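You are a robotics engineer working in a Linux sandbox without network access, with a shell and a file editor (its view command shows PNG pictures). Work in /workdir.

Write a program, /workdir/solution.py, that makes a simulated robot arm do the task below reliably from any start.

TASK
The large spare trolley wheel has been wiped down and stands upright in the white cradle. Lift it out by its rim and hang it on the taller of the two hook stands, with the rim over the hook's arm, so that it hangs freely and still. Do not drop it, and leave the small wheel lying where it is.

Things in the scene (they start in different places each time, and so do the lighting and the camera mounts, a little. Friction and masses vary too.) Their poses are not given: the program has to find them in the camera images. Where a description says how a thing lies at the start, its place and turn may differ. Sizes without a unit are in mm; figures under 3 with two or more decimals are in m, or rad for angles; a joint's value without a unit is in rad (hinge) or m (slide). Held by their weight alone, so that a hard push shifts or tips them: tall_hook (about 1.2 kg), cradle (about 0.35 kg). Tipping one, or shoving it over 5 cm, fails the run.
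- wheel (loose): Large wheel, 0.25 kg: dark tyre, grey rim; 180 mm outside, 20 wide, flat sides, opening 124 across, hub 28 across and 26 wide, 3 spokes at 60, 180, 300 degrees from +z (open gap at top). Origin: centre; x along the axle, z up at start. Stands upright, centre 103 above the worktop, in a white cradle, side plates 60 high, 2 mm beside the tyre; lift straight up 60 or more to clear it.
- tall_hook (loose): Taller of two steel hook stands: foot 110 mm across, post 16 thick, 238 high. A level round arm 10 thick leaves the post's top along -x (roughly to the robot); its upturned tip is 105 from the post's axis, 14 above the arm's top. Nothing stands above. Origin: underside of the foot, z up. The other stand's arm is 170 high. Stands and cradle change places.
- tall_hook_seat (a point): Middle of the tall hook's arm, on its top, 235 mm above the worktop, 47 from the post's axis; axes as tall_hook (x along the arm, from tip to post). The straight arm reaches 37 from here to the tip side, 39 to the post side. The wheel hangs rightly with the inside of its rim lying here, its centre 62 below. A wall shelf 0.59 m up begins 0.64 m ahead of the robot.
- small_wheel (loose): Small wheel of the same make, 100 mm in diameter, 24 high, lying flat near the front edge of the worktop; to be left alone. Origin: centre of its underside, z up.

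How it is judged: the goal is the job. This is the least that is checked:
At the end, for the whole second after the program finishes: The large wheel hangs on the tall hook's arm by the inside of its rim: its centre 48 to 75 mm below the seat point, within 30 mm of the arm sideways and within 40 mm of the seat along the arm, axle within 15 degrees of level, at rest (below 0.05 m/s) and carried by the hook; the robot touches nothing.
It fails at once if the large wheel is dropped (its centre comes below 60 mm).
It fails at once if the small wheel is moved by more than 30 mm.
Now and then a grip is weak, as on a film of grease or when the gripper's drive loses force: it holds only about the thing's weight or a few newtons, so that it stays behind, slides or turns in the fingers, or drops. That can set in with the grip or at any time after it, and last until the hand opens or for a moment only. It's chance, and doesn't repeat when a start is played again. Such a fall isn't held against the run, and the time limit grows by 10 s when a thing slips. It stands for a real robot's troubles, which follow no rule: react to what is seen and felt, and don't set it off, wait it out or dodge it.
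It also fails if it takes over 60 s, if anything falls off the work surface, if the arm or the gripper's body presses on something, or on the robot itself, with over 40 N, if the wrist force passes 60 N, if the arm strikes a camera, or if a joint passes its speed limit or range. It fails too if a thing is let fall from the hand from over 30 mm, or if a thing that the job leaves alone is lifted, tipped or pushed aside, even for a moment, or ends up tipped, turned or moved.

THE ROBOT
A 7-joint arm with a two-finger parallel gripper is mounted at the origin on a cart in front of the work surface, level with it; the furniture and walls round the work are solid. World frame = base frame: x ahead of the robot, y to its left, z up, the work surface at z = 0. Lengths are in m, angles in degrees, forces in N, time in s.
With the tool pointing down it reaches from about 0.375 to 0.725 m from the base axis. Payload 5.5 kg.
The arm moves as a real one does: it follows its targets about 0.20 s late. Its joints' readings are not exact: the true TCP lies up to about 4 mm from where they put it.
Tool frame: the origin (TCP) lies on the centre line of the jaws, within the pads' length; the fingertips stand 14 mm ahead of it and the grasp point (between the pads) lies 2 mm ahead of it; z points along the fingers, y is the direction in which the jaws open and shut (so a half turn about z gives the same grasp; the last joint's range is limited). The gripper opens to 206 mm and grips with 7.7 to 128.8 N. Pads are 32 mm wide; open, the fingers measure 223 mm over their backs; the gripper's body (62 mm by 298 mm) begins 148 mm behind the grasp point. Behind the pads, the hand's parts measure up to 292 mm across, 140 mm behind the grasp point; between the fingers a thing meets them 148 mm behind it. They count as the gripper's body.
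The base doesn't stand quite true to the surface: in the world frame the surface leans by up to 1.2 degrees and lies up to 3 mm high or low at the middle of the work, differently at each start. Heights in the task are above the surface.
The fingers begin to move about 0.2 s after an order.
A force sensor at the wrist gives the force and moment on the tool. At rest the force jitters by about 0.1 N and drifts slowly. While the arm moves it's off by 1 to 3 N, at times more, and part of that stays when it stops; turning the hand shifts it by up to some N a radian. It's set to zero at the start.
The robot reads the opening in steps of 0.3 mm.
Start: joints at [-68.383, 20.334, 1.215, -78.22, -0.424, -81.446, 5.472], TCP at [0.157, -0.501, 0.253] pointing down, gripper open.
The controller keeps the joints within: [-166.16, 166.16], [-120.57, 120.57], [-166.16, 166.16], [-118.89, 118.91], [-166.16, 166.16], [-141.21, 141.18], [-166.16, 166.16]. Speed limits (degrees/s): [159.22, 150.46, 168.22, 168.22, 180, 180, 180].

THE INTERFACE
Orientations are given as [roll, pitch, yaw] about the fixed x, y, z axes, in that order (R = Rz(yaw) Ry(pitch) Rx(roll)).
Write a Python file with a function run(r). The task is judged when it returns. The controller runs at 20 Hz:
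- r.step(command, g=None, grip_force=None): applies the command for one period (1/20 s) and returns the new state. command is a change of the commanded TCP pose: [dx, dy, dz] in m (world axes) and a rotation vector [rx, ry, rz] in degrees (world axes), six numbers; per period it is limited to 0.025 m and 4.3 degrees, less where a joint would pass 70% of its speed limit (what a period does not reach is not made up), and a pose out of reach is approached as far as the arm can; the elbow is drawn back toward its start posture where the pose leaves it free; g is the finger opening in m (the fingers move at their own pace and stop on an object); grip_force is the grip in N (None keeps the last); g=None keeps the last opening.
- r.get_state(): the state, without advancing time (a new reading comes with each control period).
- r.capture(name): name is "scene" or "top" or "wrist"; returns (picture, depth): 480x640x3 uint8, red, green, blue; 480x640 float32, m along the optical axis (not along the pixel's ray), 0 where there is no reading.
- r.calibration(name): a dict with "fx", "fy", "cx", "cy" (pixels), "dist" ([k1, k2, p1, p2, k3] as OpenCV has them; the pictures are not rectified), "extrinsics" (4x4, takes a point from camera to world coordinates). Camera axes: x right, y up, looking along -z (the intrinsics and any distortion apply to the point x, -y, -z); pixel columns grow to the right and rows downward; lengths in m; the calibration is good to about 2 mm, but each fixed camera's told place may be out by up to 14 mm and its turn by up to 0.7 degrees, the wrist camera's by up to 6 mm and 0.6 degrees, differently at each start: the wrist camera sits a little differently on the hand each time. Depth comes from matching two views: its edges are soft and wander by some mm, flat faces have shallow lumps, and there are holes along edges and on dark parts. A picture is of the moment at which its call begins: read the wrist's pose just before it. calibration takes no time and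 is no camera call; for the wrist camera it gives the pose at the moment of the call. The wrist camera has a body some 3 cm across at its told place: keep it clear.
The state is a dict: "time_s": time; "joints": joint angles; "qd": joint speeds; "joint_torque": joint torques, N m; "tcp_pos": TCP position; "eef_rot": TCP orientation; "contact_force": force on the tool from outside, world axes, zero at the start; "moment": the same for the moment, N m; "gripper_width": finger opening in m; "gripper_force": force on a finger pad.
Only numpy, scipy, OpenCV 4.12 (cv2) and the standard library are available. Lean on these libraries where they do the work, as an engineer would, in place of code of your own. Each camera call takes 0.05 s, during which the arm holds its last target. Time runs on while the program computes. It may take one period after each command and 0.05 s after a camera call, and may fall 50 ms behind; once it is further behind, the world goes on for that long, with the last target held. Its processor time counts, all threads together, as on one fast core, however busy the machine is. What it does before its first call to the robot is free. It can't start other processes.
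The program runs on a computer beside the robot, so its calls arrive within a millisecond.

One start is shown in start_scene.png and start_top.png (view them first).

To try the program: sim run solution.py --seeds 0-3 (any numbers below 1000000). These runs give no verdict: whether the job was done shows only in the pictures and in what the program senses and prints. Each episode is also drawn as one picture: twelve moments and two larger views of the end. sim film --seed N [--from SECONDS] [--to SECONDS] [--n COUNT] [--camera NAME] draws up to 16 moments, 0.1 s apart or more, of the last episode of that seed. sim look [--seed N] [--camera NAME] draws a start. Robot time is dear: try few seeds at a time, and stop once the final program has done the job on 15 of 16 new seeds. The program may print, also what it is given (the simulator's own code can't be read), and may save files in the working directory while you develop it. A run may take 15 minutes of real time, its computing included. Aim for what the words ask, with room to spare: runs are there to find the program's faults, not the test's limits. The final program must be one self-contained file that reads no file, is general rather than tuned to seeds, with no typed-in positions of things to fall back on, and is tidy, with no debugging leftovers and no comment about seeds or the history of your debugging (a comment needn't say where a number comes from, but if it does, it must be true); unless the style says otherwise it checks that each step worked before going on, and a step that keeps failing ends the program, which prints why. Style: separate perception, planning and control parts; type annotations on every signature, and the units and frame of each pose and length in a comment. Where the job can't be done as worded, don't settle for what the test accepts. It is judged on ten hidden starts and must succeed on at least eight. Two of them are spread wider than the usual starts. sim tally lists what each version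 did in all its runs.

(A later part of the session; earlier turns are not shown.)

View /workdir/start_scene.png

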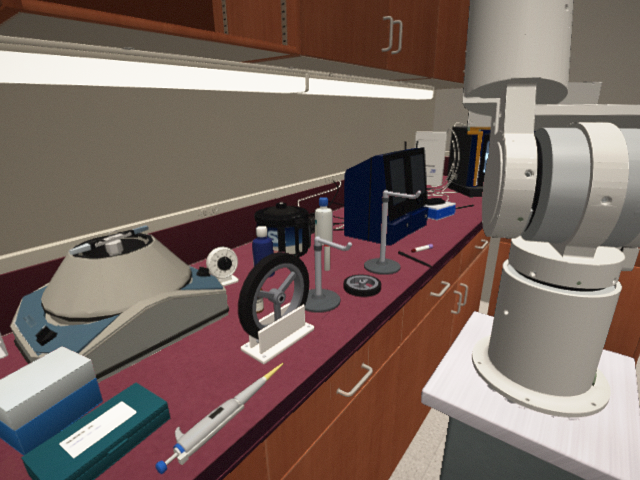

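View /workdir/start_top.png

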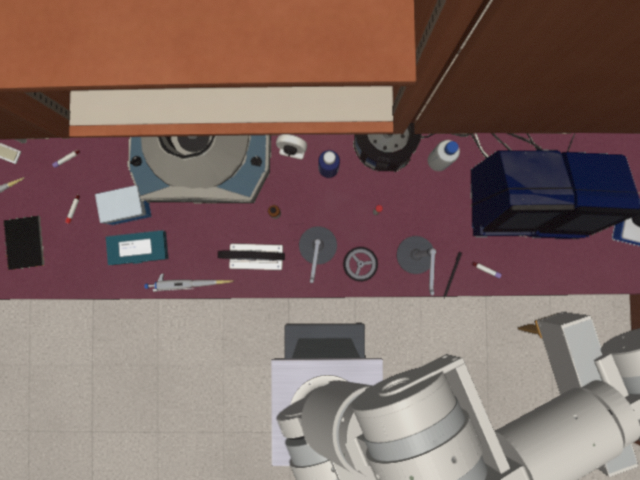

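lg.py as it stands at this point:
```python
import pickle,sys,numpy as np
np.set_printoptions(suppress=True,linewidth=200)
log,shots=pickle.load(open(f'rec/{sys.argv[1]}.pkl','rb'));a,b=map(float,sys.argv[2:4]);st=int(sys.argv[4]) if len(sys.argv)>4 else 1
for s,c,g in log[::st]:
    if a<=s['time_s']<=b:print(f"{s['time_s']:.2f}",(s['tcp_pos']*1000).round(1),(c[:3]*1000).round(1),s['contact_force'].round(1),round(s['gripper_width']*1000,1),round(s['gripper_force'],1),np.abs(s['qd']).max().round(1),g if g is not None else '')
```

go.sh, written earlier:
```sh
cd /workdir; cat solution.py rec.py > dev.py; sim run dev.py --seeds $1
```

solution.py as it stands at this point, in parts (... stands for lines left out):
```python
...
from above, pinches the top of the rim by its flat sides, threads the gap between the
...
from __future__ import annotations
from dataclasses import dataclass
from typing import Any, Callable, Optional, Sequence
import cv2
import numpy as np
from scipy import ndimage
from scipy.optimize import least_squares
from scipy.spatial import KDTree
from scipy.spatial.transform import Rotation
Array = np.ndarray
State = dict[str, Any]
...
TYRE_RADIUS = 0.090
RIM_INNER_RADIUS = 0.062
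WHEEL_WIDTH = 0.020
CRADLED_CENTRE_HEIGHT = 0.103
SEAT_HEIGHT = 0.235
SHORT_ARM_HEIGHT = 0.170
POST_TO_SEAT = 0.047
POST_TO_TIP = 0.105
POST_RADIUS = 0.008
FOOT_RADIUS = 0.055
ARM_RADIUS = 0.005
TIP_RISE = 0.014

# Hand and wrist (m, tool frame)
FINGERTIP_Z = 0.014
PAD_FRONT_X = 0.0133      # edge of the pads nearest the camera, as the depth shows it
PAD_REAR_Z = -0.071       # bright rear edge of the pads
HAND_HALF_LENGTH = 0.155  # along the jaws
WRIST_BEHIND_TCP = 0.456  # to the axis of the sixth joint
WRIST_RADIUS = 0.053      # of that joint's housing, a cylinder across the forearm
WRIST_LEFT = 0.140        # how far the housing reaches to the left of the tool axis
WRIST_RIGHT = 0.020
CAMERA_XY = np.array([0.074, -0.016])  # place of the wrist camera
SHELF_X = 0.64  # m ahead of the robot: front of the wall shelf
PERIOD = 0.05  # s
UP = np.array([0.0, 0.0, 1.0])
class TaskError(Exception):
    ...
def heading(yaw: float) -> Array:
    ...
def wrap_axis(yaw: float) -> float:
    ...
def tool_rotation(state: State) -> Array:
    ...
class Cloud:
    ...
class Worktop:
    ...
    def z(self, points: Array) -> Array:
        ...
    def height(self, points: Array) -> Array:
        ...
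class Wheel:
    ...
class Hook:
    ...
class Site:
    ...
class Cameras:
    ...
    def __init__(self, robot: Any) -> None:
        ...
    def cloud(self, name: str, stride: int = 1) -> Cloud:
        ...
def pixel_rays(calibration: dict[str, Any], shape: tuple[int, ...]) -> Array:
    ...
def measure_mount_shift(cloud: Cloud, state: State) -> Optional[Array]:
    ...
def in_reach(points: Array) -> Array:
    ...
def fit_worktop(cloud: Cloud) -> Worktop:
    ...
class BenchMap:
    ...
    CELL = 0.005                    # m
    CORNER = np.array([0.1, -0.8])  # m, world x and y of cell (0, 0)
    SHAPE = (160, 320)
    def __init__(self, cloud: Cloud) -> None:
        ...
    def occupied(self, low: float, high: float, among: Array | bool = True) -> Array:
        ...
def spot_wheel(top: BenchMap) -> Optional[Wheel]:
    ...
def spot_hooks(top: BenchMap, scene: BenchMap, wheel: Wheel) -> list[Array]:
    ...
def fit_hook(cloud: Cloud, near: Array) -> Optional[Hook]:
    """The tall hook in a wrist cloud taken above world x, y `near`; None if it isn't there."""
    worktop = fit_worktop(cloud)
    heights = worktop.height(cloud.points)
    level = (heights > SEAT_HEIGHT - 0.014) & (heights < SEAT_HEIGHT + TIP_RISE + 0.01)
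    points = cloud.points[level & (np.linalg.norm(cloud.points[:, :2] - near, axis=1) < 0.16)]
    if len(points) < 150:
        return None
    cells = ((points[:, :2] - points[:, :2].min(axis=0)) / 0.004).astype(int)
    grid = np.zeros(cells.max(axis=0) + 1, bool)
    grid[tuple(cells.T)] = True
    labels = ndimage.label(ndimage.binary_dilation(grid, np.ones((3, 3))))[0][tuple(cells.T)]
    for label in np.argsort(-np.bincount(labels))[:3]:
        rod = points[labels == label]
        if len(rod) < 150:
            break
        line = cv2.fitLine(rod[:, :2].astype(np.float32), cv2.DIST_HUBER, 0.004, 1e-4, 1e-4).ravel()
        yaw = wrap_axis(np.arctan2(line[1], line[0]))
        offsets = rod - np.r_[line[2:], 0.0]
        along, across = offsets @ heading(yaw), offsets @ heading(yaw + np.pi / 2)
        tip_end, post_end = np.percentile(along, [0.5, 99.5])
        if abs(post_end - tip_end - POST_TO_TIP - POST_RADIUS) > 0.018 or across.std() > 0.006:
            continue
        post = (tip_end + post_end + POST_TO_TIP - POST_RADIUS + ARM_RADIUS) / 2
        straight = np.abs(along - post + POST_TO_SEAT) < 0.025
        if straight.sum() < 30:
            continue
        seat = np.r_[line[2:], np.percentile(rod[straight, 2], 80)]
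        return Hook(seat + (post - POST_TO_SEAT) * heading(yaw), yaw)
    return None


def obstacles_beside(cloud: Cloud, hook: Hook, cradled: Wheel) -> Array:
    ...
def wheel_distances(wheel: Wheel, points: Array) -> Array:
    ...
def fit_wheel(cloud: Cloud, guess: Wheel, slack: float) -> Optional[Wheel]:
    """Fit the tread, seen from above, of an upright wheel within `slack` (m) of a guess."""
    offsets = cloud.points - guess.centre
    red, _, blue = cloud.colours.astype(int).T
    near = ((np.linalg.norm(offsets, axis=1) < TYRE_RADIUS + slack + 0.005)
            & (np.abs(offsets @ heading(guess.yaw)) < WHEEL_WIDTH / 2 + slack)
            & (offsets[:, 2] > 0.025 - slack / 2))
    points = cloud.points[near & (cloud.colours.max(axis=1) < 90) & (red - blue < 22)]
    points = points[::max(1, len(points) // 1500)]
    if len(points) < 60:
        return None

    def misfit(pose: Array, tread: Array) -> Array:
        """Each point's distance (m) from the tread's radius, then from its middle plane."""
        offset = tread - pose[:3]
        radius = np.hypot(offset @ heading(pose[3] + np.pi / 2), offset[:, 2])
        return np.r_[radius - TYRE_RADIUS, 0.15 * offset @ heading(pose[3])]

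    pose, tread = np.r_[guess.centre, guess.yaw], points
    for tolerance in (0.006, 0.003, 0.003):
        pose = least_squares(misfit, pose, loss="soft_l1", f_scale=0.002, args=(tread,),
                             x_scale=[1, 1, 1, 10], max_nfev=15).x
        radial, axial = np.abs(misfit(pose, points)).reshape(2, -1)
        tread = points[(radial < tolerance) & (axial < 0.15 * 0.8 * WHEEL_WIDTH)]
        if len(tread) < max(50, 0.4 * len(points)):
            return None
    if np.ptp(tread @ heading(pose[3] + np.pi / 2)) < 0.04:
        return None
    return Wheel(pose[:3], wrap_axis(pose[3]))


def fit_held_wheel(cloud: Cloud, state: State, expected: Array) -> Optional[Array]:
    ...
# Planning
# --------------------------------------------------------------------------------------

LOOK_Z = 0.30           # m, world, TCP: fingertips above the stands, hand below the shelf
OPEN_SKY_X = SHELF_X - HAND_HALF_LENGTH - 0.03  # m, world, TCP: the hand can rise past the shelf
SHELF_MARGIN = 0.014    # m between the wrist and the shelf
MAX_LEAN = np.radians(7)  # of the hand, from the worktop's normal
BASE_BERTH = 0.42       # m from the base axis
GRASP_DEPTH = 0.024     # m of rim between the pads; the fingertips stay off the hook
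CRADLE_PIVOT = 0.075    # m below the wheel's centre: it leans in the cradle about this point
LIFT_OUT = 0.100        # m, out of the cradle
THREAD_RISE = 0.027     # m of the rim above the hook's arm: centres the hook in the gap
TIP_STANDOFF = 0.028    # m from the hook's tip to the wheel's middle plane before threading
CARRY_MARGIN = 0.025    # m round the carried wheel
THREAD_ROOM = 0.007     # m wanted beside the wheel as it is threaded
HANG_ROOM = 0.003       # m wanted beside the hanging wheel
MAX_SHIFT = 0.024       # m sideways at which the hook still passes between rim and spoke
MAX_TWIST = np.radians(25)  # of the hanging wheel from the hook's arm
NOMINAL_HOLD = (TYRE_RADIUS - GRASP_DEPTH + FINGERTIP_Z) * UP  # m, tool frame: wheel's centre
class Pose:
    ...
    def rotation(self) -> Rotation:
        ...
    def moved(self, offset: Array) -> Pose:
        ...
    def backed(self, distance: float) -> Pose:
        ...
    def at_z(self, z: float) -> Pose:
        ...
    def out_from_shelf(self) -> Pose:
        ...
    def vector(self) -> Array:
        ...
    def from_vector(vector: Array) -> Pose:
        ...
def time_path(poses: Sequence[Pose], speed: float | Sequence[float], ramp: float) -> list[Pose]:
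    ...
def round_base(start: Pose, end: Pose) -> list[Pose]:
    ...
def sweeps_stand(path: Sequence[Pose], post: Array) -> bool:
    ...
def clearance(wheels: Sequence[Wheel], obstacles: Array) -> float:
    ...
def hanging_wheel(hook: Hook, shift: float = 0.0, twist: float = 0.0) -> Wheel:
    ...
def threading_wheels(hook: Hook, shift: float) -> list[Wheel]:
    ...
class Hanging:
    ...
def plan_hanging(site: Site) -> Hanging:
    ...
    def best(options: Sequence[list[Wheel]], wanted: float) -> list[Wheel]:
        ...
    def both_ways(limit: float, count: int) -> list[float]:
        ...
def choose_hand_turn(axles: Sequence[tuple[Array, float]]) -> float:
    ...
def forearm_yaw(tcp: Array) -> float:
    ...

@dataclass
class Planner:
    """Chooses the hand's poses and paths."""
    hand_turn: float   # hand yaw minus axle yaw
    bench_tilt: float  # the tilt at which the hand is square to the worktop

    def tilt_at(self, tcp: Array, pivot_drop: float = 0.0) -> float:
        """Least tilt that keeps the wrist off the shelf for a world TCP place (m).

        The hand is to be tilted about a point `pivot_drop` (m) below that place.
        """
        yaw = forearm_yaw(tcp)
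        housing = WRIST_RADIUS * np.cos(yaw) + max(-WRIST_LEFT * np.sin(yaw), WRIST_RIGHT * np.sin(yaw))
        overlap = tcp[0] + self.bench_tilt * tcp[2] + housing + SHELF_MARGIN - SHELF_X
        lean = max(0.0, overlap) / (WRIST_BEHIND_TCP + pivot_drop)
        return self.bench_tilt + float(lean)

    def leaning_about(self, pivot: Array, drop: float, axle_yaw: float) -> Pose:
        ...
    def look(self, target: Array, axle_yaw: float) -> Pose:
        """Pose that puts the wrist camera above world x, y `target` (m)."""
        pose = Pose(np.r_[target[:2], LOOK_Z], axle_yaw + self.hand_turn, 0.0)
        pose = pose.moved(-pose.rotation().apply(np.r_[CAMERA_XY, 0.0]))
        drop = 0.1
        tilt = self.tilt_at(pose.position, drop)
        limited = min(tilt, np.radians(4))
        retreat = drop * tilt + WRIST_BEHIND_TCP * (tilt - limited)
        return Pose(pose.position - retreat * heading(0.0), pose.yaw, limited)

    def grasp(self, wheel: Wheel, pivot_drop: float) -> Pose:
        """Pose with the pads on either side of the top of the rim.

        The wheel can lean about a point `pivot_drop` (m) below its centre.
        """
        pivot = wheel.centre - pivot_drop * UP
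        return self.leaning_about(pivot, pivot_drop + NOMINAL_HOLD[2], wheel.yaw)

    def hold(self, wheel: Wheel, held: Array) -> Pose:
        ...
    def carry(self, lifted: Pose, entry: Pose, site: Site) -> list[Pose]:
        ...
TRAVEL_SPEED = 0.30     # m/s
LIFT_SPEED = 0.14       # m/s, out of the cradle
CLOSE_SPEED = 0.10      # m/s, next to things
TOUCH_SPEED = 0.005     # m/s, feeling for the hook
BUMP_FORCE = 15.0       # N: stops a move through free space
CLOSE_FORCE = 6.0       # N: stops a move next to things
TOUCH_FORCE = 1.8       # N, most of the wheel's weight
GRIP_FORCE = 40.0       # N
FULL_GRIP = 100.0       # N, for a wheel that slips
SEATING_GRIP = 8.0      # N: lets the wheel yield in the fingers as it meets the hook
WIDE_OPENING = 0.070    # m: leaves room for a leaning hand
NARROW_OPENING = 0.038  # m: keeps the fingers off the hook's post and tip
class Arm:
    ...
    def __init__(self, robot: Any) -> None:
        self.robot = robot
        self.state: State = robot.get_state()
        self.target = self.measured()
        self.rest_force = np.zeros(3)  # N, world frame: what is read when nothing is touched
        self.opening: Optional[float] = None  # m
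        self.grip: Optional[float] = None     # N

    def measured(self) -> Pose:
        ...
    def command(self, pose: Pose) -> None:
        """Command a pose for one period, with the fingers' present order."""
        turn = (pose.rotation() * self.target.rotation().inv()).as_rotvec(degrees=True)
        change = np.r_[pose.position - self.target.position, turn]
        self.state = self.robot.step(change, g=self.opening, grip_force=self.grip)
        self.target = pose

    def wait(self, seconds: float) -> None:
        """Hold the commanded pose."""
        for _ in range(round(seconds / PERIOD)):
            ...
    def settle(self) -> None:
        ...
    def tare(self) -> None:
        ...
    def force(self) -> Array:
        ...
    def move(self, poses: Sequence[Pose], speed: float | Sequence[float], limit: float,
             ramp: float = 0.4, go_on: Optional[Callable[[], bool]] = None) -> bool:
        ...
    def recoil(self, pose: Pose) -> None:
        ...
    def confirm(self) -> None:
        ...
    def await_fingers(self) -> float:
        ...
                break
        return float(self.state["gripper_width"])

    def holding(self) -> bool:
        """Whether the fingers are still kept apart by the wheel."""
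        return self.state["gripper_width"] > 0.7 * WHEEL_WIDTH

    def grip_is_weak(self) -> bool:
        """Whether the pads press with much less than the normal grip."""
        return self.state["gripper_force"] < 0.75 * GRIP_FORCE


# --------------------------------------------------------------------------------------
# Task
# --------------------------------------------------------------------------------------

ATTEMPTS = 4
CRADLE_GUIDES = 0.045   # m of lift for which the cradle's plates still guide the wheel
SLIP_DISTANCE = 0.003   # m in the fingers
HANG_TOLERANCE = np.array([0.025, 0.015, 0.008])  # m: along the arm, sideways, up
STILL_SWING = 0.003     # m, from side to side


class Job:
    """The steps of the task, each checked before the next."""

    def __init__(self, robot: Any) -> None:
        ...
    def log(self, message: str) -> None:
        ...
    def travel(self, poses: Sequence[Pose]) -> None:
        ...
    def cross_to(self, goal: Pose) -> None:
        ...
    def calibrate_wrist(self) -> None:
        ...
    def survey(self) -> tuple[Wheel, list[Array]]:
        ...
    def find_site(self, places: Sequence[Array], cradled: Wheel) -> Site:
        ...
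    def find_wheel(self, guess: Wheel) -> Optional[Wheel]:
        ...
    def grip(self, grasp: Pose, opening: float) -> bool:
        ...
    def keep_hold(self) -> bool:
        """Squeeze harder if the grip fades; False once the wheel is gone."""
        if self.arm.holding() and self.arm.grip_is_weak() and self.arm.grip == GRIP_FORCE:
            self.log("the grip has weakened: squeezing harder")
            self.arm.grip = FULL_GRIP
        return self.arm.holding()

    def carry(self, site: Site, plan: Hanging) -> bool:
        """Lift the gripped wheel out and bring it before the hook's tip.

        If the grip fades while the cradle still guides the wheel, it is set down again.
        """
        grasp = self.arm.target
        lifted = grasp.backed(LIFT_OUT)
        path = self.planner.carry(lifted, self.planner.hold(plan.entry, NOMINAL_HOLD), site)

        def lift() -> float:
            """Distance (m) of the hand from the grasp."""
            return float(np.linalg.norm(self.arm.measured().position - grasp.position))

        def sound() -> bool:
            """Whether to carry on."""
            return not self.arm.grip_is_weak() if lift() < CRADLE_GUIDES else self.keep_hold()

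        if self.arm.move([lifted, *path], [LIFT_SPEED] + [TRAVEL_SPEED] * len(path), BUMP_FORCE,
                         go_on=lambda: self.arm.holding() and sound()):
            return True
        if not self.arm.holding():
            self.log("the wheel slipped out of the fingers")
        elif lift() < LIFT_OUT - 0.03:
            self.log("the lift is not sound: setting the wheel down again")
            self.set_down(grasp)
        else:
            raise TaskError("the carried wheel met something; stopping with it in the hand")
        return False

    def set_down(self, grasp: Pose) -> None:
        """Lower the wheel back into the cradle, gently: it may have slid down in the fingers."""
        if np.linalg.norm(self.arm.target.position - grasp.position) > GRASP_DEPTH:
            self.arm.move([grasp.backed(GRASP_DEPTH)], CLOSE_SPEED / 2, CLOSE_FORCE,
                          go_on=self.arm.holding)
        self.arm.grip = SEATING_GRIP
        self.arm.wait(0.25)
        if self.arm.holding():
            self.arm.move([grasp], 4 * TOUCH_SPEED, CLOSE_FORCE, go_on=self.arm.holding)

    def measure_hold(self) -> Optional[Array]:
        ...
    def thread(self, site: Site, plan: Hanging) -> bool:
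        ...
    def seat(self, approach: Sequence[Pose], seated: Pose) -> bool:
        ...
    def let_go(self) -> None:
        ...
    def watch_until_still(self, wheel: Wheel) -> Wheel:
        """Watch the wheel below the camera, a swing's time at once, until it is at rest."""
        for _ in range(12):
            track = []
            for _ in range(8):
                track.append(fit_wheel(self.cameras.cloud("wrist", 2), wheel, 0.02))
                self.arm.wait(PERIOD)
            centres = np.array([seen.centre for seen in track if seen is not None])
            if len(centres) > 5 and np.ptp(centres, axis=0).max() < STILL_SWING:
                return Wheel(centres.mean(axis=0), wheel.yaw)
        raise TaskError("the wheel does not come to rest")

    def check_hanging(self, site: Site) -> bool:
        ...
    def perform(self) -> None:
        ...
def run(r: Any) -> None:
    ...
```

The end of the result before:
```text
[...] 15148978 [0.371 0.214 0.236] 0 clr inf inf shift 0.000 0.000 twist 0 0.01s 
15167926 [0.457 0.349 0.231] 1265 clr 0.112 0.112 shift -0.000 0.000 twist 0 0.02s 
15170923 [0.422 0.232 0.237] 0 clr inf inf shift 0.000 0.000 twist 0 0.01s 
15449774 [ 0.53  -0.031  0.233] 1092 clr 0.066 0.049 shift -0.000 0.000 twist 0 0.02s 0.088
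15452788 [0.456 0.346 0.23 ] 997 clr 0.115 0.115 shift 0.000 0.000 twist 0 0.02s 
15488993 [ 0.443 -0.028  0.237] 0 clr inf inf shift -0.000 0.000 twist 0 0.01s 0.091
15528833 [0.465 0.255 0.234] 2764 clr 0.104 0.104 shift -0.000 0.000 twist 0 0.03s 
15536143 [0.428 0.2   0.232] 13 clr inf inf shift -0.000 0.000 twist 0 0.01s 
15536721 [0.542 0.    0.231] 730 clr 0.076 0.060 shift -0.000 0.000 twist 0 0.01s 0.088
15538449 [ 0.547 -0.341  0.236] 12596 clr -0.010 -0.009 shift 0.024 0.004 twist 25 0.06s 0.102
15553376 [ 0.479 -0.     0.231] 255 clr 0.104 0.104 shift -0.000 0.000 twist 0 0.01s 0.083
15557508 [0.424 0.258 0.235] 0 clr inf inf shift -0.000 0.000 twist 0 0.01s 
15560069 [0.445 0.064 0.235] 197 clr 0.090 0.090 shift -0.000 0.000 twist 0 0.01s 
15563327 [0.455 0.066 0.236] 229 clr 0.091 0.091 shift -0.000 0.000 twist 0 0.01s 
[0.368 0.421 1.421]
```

```bash
cd /workdir; sed -i 's/PAD_REAR_Z = -0.071 /PAD_REAR_Z = -0.072 /' solution.py; sh go.sh 14
```

```text
seed 14: ran (20.45 s, 0.25 s of it while the program computed)
  peaks (forces smoothed over 0.04 s; joint_speed as a share of its limit): {'wrist_N': 9.95, 'joint_speed': 0.3}
  printed:
    [ 3.0 s] hook seat at [ 0.546 -0.341  0.237], yaw 11 deg
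    [ 5.5 s] wheel at [0.46  0.086 0.101], yaw -3 deg
    [15.6 s] the hook bears the wheel
    [18.3 s] wheel at [ 0.548 -0.339  0.175], yaw 53 deg
    [19.1 s] at rest [ 0.002   0.0014 -0.0007] m from its place (along the arm, sideways, up)
    [19.1 s] done: the wheel hangs still on the tall hook
    /workdir/rec/15734595.pkl max|j| [ 68.  30.  14.  97.   4.  91. 120.]
    force drops [(13.5, 8.0), (15.8, 0.0)]
seed 14 drawn, picture: /workdir/pics/film_30_14.png
1 run
```

```bash
cd /workdir; python3 lg.py 15734595 11.5 17 3; sim film --seed 14 --from 14.5 --to 20.4 --n 12 --camera wrist
```

View /workdir/pics/part_4_14.png

```text
11.50 [ 452.9 -310.2  287. ] [ 0.5 -2.8  0. ] [-0.4 -1.2 -2.7] 20.1 40.0 23.6 0.0
11.65 [ 457.  -327.8  286. ] [0. 0. 0.] [ 0.8 -0.8 -2.5] 20.1 40.0 9.9 0.0
11.85 [ 456.9 -331.8  284. ] [ 0.9  0.1 -0. ] [ 0.1  0.2 -3. ] 20.1 40.0 3.9 0.0
12.00 [ 457.7 -332.1  283.6] [ 3.8  0.7 -0. ] [-0.7  0.1 -2.8] 20.1 40.0 3.4 0.0
12.15 [ 463.7 -331.8  283.2] [ 4.9  1.  -0. ] [-1.1 -0.1 -2.7] 20.1 40.0 6.0 0.0
12.30 [ 476.7 -330.3  283. ] [ 4.9  1.  -0. ] [ 0.5  0.4 -2.4] 20.1 40.0 7.9 0.0
12.45 [ 489.9 -328.9  282.7] [ 4.9  1.  -0. ] [ 0.1  0.2 -2.9] 20.1 40.0 7.5 0.0
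12.60 [ 503.5 -326.8  282.6] [ 4.9  1.  -0. ] [-0.4 -0.  -2.6] 20.1 40.0 8.0 0.0
12.75 [ 518.8 -322.6  282.7] [ 3.2 -0.3 -1.1] [ 0.8  0.6 -2.9] 20.1 40.0 8.3 0.0
12.90 [ 533.6 -320.2  281.6] [ 0.5 -2.3 -2.7] [ 0.5  0.5 -2.1] 20.1 40.0 20.0 0.0
13.05 [ 544.  -320.4  277.9] [ 0.5 -2.3 -2.7] [ 0.3  1.2 -3.2] 20.1 40.0 47.5 0.0
13.20 [ 547.3 -326.9  271.6] [ 0.2 -1.1 -1.3] [ 0.4  0.5 -2.4] 20.1 40.0 52.0 0.0
13.35 [ 547.2 -332.2  264.6] [0. 0. 0.] [ 0.  -0.4 -3.6] 20.1 40.0 29.6 0.0
13.50 [ 547.4 -334.7  262.1] [0. 0. 0.] [ 0.3 -0.1 -2.4] 20.1 40.0 8.7 0.0
13.65 [ 546.  -336.2  260.8] [0. 0. 0.] [ 0.1  0.3 -2.4] 20.6 8.0 2.0 0.0
13.80 [ 544.6 -337.   259.8] [0. 0. 0.] [ 0.2  0.  -2.8] 20.6 8.0 0.9 0.0
13.95 [ 544.1 -337.6  259.4] [0. 0. 0.] [ 0.2  0.1 -2.7] 20.6 8.0 0.6 0.0
14.10 [ 543.9 -337.7  259.1] [0. 0. 0.] [ 0.4  0.2 -2.7] 20.6 8.0 0.4 0.0
14.25 [ 543.8 -337.8  258.9] [ 0.   0.  -0.2] [ 0.4  0.2 -2.7] 20.6 8.0 0.3 0.0
14.40 [ 543.8 -337.8  258.5] [ 0.   0.  -0.2] [ 0.5  0.2 -2.8] 20.6 8.0 0.7 0.0
14.55 [ 543.7 -337.7  257.6] [ 0.   0.  -0.2] [ 0.1  0.1 -3. ] 20.6 8.0 0.8 0.0
14.70 [ 543.7 -337.7  256.9] [ 0.   0.  -0.2] [ 0.2 -0.1 -2.8] 20.6 8.0 0.8 0.0
14.85 [ 543.7 -337.8  256.8] [ 0.   0.  -0.2] [ 0.4  0.  -2.6] 20.6 8.0 0.8 0.0
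15.00 [ 543.8 -337.8  256.6] [ 0.   0.  -0.2] [ 0.2 -0.1 -2.4] 20.6 8.0 0.8 0.0
15.15 [ 543.8 -337.8  255.8] [ 0.   0.  -0.2] [ 0.5 -0.2 -2.5] 20.6 8.0 0.8 0.0
15.30 [ 543.8 -337.8  255.1] [ 0.   0.  -0.2] [ 0.3  0.1 -2.2] 20.6 8.0 0.8 0.0
15.45 [ 543.8 -337.9  254.6] [0. 0. 0.] [-0.6  1.4  5.5] 20.6 8.0 0.2 0.0
15.60 [ 543.9 -337.9  254.7] [0. 0. 0.] [-1.1  1.5  5. ] 20.6 8.0 0.5 0.0
15.75 [ 544.  -338.   254.8] [0. 0. 0.] [-0.3  1.1  1.7] 20.1 40.0 0.2 0.038
15.90 [ 544.  -338.3  254.9] [0. 0. 0.] [-0.1  0.3 -0.1] 33.3 0.0 0.5 0.038
16.05 [ 544.3 -338.5  255.6] [0. 0. 0.] [-0.2  0.1  0.1] 37.7 0.0 1.0 0.038
16.20 [ 544.2 -338.4  255.9] [0. 0. 0.] [0.2 0.2 0. ] 37.9 0.0 0.3 0.038
16.35 [ 544.  -338.3  255.8] [0. 0. 0.] [ 0.3 -0.  -0.1] 37.9 0.0 0.2 0.038
16.50 [ 543.8 -338.2  255.9] [-0.2  0.   1.9] [ 0.2 -0.1 -0.3] 37.9 0.0 1.1 0.038
16.65 [ 543.2 -337.9  258.6] [-0.3  0.   3.7] [ 0.6  0.6 -0.9] 37.9 0.0 5.3 0.038
16.80 [ 542.7 -338.   266.9] [-0.4  0.   4.9] [-0.1  0.3 -0.6] 37.9 0.0 10.5 0.038
16.95 [ 542.2 -338.3  279.9] [-0.3  0.   3. ] [ 0.1 -0.1  0.4] 37.9 0.0 12.9 0.038
picture: /workdir/pics/part_4_14.png
```

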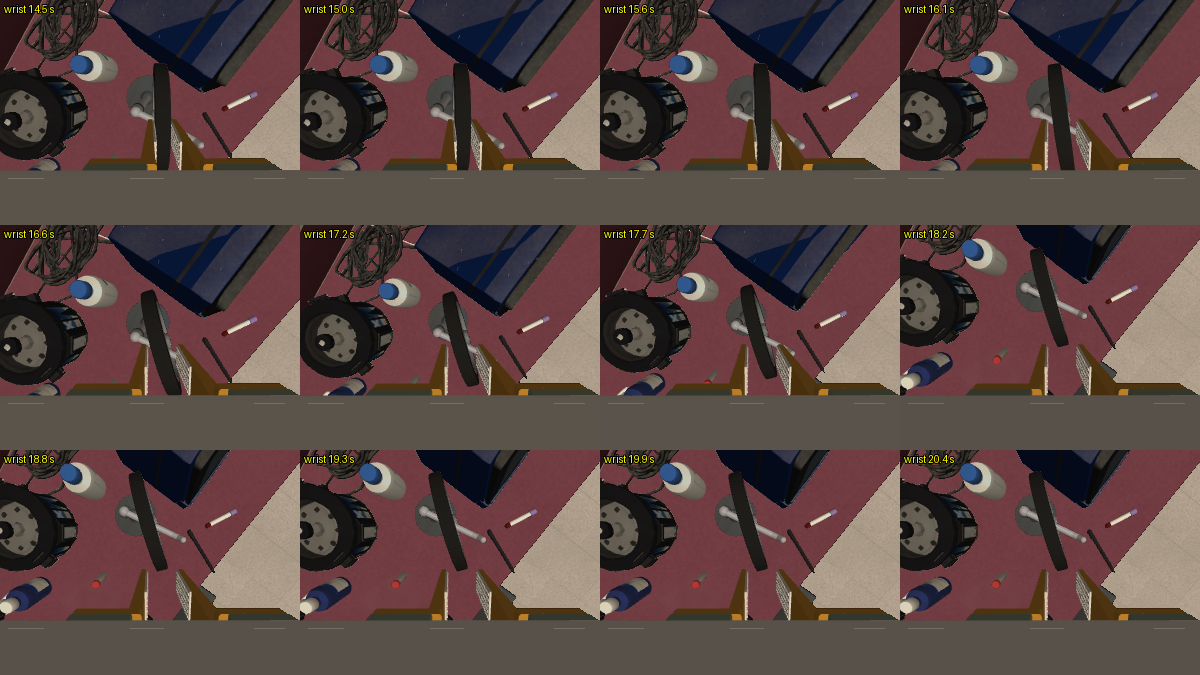

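```bash
cd /workdir; python3 - <<'E'
s=open('solution.py').read()
def between(a,b,new):
    global s
    i=s.index(a);j=s.index(b,i);s=s[:i]+new+s[j:]
def rep(a,b):
    global s
    assert s.count(a)==1,a
    s=s.replace(a,b)
rep("(red - blue < 22)]","(np.abs(red - blue) < 22)]")
rep("np.bincount(labels))[:3]","np.bincount(labels))")
rep('''        drop = 0.1
        tilt = self.tilt_at(pose.position, drop)
        limited = min(tilt, np.radians(4))
        retreat = drop * tilt + WRIST_BEHIND_TCP * (tilt - limited)
        return Pose(pose.position - retreat * heading(0.0), pose.yaw, limited)
''','''        tilt = self.tilt_at(pose.position, 0.0)
        retreat = WRIST_BEHIND_TCP * max(0.0, tilt - MAX_LOOK_TILT)
        return Pose(pose.position - retreat * heading(0.0), pose.yaw, min(tilt, MAX_LOOK_TILT))
''')
rep("pivot_drop: float = 0.0)","pivot_drop: float)")
rep("above world x, y `target` (m).\"\"\"\n        pose","above world x, y `target` (m), shelf allowing.\"\"\"\n        pose")
rep("BASE_BERTH = 0.42 ","MAX_LOOK_TILT = np.radians(4)\nBASE_BERTH = 0.42 ")
rep('''        self.grip: Optional[float] = None     # N
''','''        self.grip: Optional[float] = None     # N
        self.weak_periods = 0                 # in a row with much less than the normal pad force
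''')
rep('''        self.target = pose

''','''        self.target = pose
        weak = self.state["gripper_force"] < 0.75 * GRIP_FORCE
        self.weak_periods = self.weak_periods + 1 if weak else 0

''')
between('    def grip_is_weak','\n\n# -----','''    def grip_is_weak(self) -> bool:
        """Whether the pads have pressed too lightly for more than an instant."""
        return self.weak_periods >= 2
''')
rep("if self.arm.holding() and self.arm.grip_is_weak() and","if self.arm.holding() and self.arm.weak_periods and")
rep('''            return not self.arm.grip_is_weak() if lift() < CRADLE_GUIDES else self.keep_hold()
''','''            return self.keep_hold() and not (self.arm.grip_is_weak() and lift() < CRADLE_GUIDES)
''')
rep("go_on=lambda: self.arm.holding() and sound()):","go_on=sound):")
rep("CRADLE_GUIDES = 0.045 ","CRADLE_GUIDES = 0.035 ")
rep('''        if np.linalg.norm(self.arm.target.position - grasp.position) > GRASP_DEPTH:
''','''        self.arm.recoil(self.arm.measured())
        if np.linalg.norm(self.arm.target.position - grasp.position) > GRASP_DEPTH:
''')
between('            centres = np.array([seen','        raise TaskError("the wheel does not come','''            poses = np.array([[*seen.centre, seen.yaw] for seen in track if seen is not None])
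            if len(poses) > 5 and (np.ptp(poses, axis=0) < STILL_SWING).all():
                *centre, yaw = poses.mean(axis=0)
                return Wheel(np.array(centre), float(yaw))
''')
rep("STILL_SWING = 0.003     # m, from side to side","STILL_SWING = np.array([0.003, 0.003, 0.003, 0.04])  # range of world x, y, z (m) and yaw")
rep("a swing's time at once","for a whole swing at a time")
rep('''WRIST_RADIUS * np.cos(yaw) + max(-WRIST_LEFT * np.sin(yaw), WRIST_RIGHT * np.sin(yaw))''','''(WRIST_RADIUS * np.cos(yaw)
                   + max(-WRIST_LEFT * np.sin(yaw), WRIST_RIGHT * np.sin(yaw)))''')
open('solution.py','w').write(s)
E
cat > t3.py <<'E'
exec(open('t2.py').read().split('for f in')[0])
bad=0;n=0
for f in sorted(glob.glob('rec/*.pkl')):
    log,shots=pickle.load(open(f,'rb'));C.wrist_shift=np.zeros(3)
    C.wrist_shift=S.measure_mount_shift(cl(shots[0]),shots[0][1])
    w=S.spot_wheel(S.BenchMap(cl(shots[1])));c=cl(shots[4]);r=S.fit_wheel(c,w,.035)
    t=c.colours[(S.wheel_distances(r,c.points)<.002)&(c.points[:,2]>r.centre[2]+.06)].astype(int)
    print(f[4:12],r.centre-w.centre,round(np.degrees(r.yaw-w.yaw),1),np.median(t,0),np.percentile(t[:,0]-t[:,2],[5,95]),[S.fit_held_wheel(cl(s),s[1],S.NOMINAL_HOLD) for s in shots if s[0]=='wrist' and .017<s[1]['gripper_width']<.023][:1])
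E
OMP_NUM_THREADS=1 python3 t3.py; awk 'length>104' solution.py
```

```text
15017516 [-0.002 -0.004  0.002] 2.1 [37. 36. 35.] [0. 4.] [array([-0.001,  0.   ,  0.079])]
15022127 [ 0.013 -0.009 -0.   ] 3.2 [84. 72. 58.] [21. 29.] [array([-0.  ,  0.  ,  0.08])]
15028068 [-0.015 -0.015 -0.001] 2.0 [32. 32. 33.] [-4.  4.] [array([0.001, 0.   , 0.077])]
15120410 [-0.     0.024 -0.002] 2.7 [43. 42. 39.] [1. 5.] [array([0.001, 0.   , 0.082])]
15123281 [ 0.001 -0.     0.   ] -0.5 [41. 39. 43.] [-4.  2.] [array([-0.001,  0.   ,  0.079])]
15132628 [ 0.002  0.008 -0.006] -2.1 [32. 32. 36.] [-6.  3.] [array([-0.001,  0.   ,  0.08 ])]
15136674 [ 0.006  0.013 -0.002] -1.8 [40. 42. 41.] [-5.  5.] []
15140067 [ 0.01   0.    -0.001] 4.9 [61. 58. 62.] [-3.  3.] []
15148978 [ 0.003  0.007 -0.001] 3.3 [37. 36. 37.] [-2.  2.] [array([0.001, 0.   , 0.078])]
15167926 [-0.014 -0.005 -0.003] -1.1 [95. 88. 96.] [-3.  7.] [array([-0.001,  0.   ,  0.08 ])]
15170923 [ 0.004 -0.014 -0.001] -0.4 [35. 34. 32.] [1. 5.] [array([-0.001, -0.   ,  0.08 ])]
15449774 [ 0.006  0.013 -0.002] -1.7 [40. 42. 42.] [-5.  5.] [array([-0.001,  0.   ,  0.08 ])]
15452788 [-0.015 -0.007 -0.004] -1.0 [80. 72. 77.] [2. 9.] [array([-0.   ,  0.   ,  0.079])]
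15488993 [ 0.006 -0.006 -0.001] 5.2 [64. 60. 65.] [-3.  3.] [array([0.001, 0.   , 0.079])]
15528833 [-0.016 -0.013 -0.004] 3.8 [70. 65. 67.] [1. 8.] [array([-0.001,  0.   ,  0.078])]
15536143 [-0.001 -0.011  0.   ] -2.0 [32. 32. 33.] [-3.  2.] [array([ 0.001, -0.   ,  0.078])]
15536721 [ 0.015  0.008 -0.003] -6.0 [37. 35. 35.] [-1.  4.] [array([-0.001,  0.   ,  0.079])]
15538449 [ 0.007 -0.012 -0.002] -2.5 [86. 75. 66.] [16. 24.] [array([-0.001,  0.   ,  0.079])]
15553376 [ 0.001 -0.003 -0.007] 3.4 [71. 65. 69.] [0. 7.] [array([0.   , 0.   , 0.079])]
15557508 [0.015 0.004 0.001] -0.2 [85. 79. 81.] [2. 9.] [array([0.001, 0.   , 0.079])]
15560069 [-0.002 -0.01  -0.   ] 3.7 [46. 43. 39.] [5. 9.] [array([-0.001,  0.   ,  0.08 ])]
15563327 [ 0.015 -0.007 -0.005] 0.8 [41. 44. 41.] [-3.  6.] [array([-0.001,  0.   ,  0.081])]
15734595 [ 0.007 -0.011 -0.002] -2.8 [88. 76. 67.] [17. 24.] [array([-0.  ,  0.  ,  0.08])]
```

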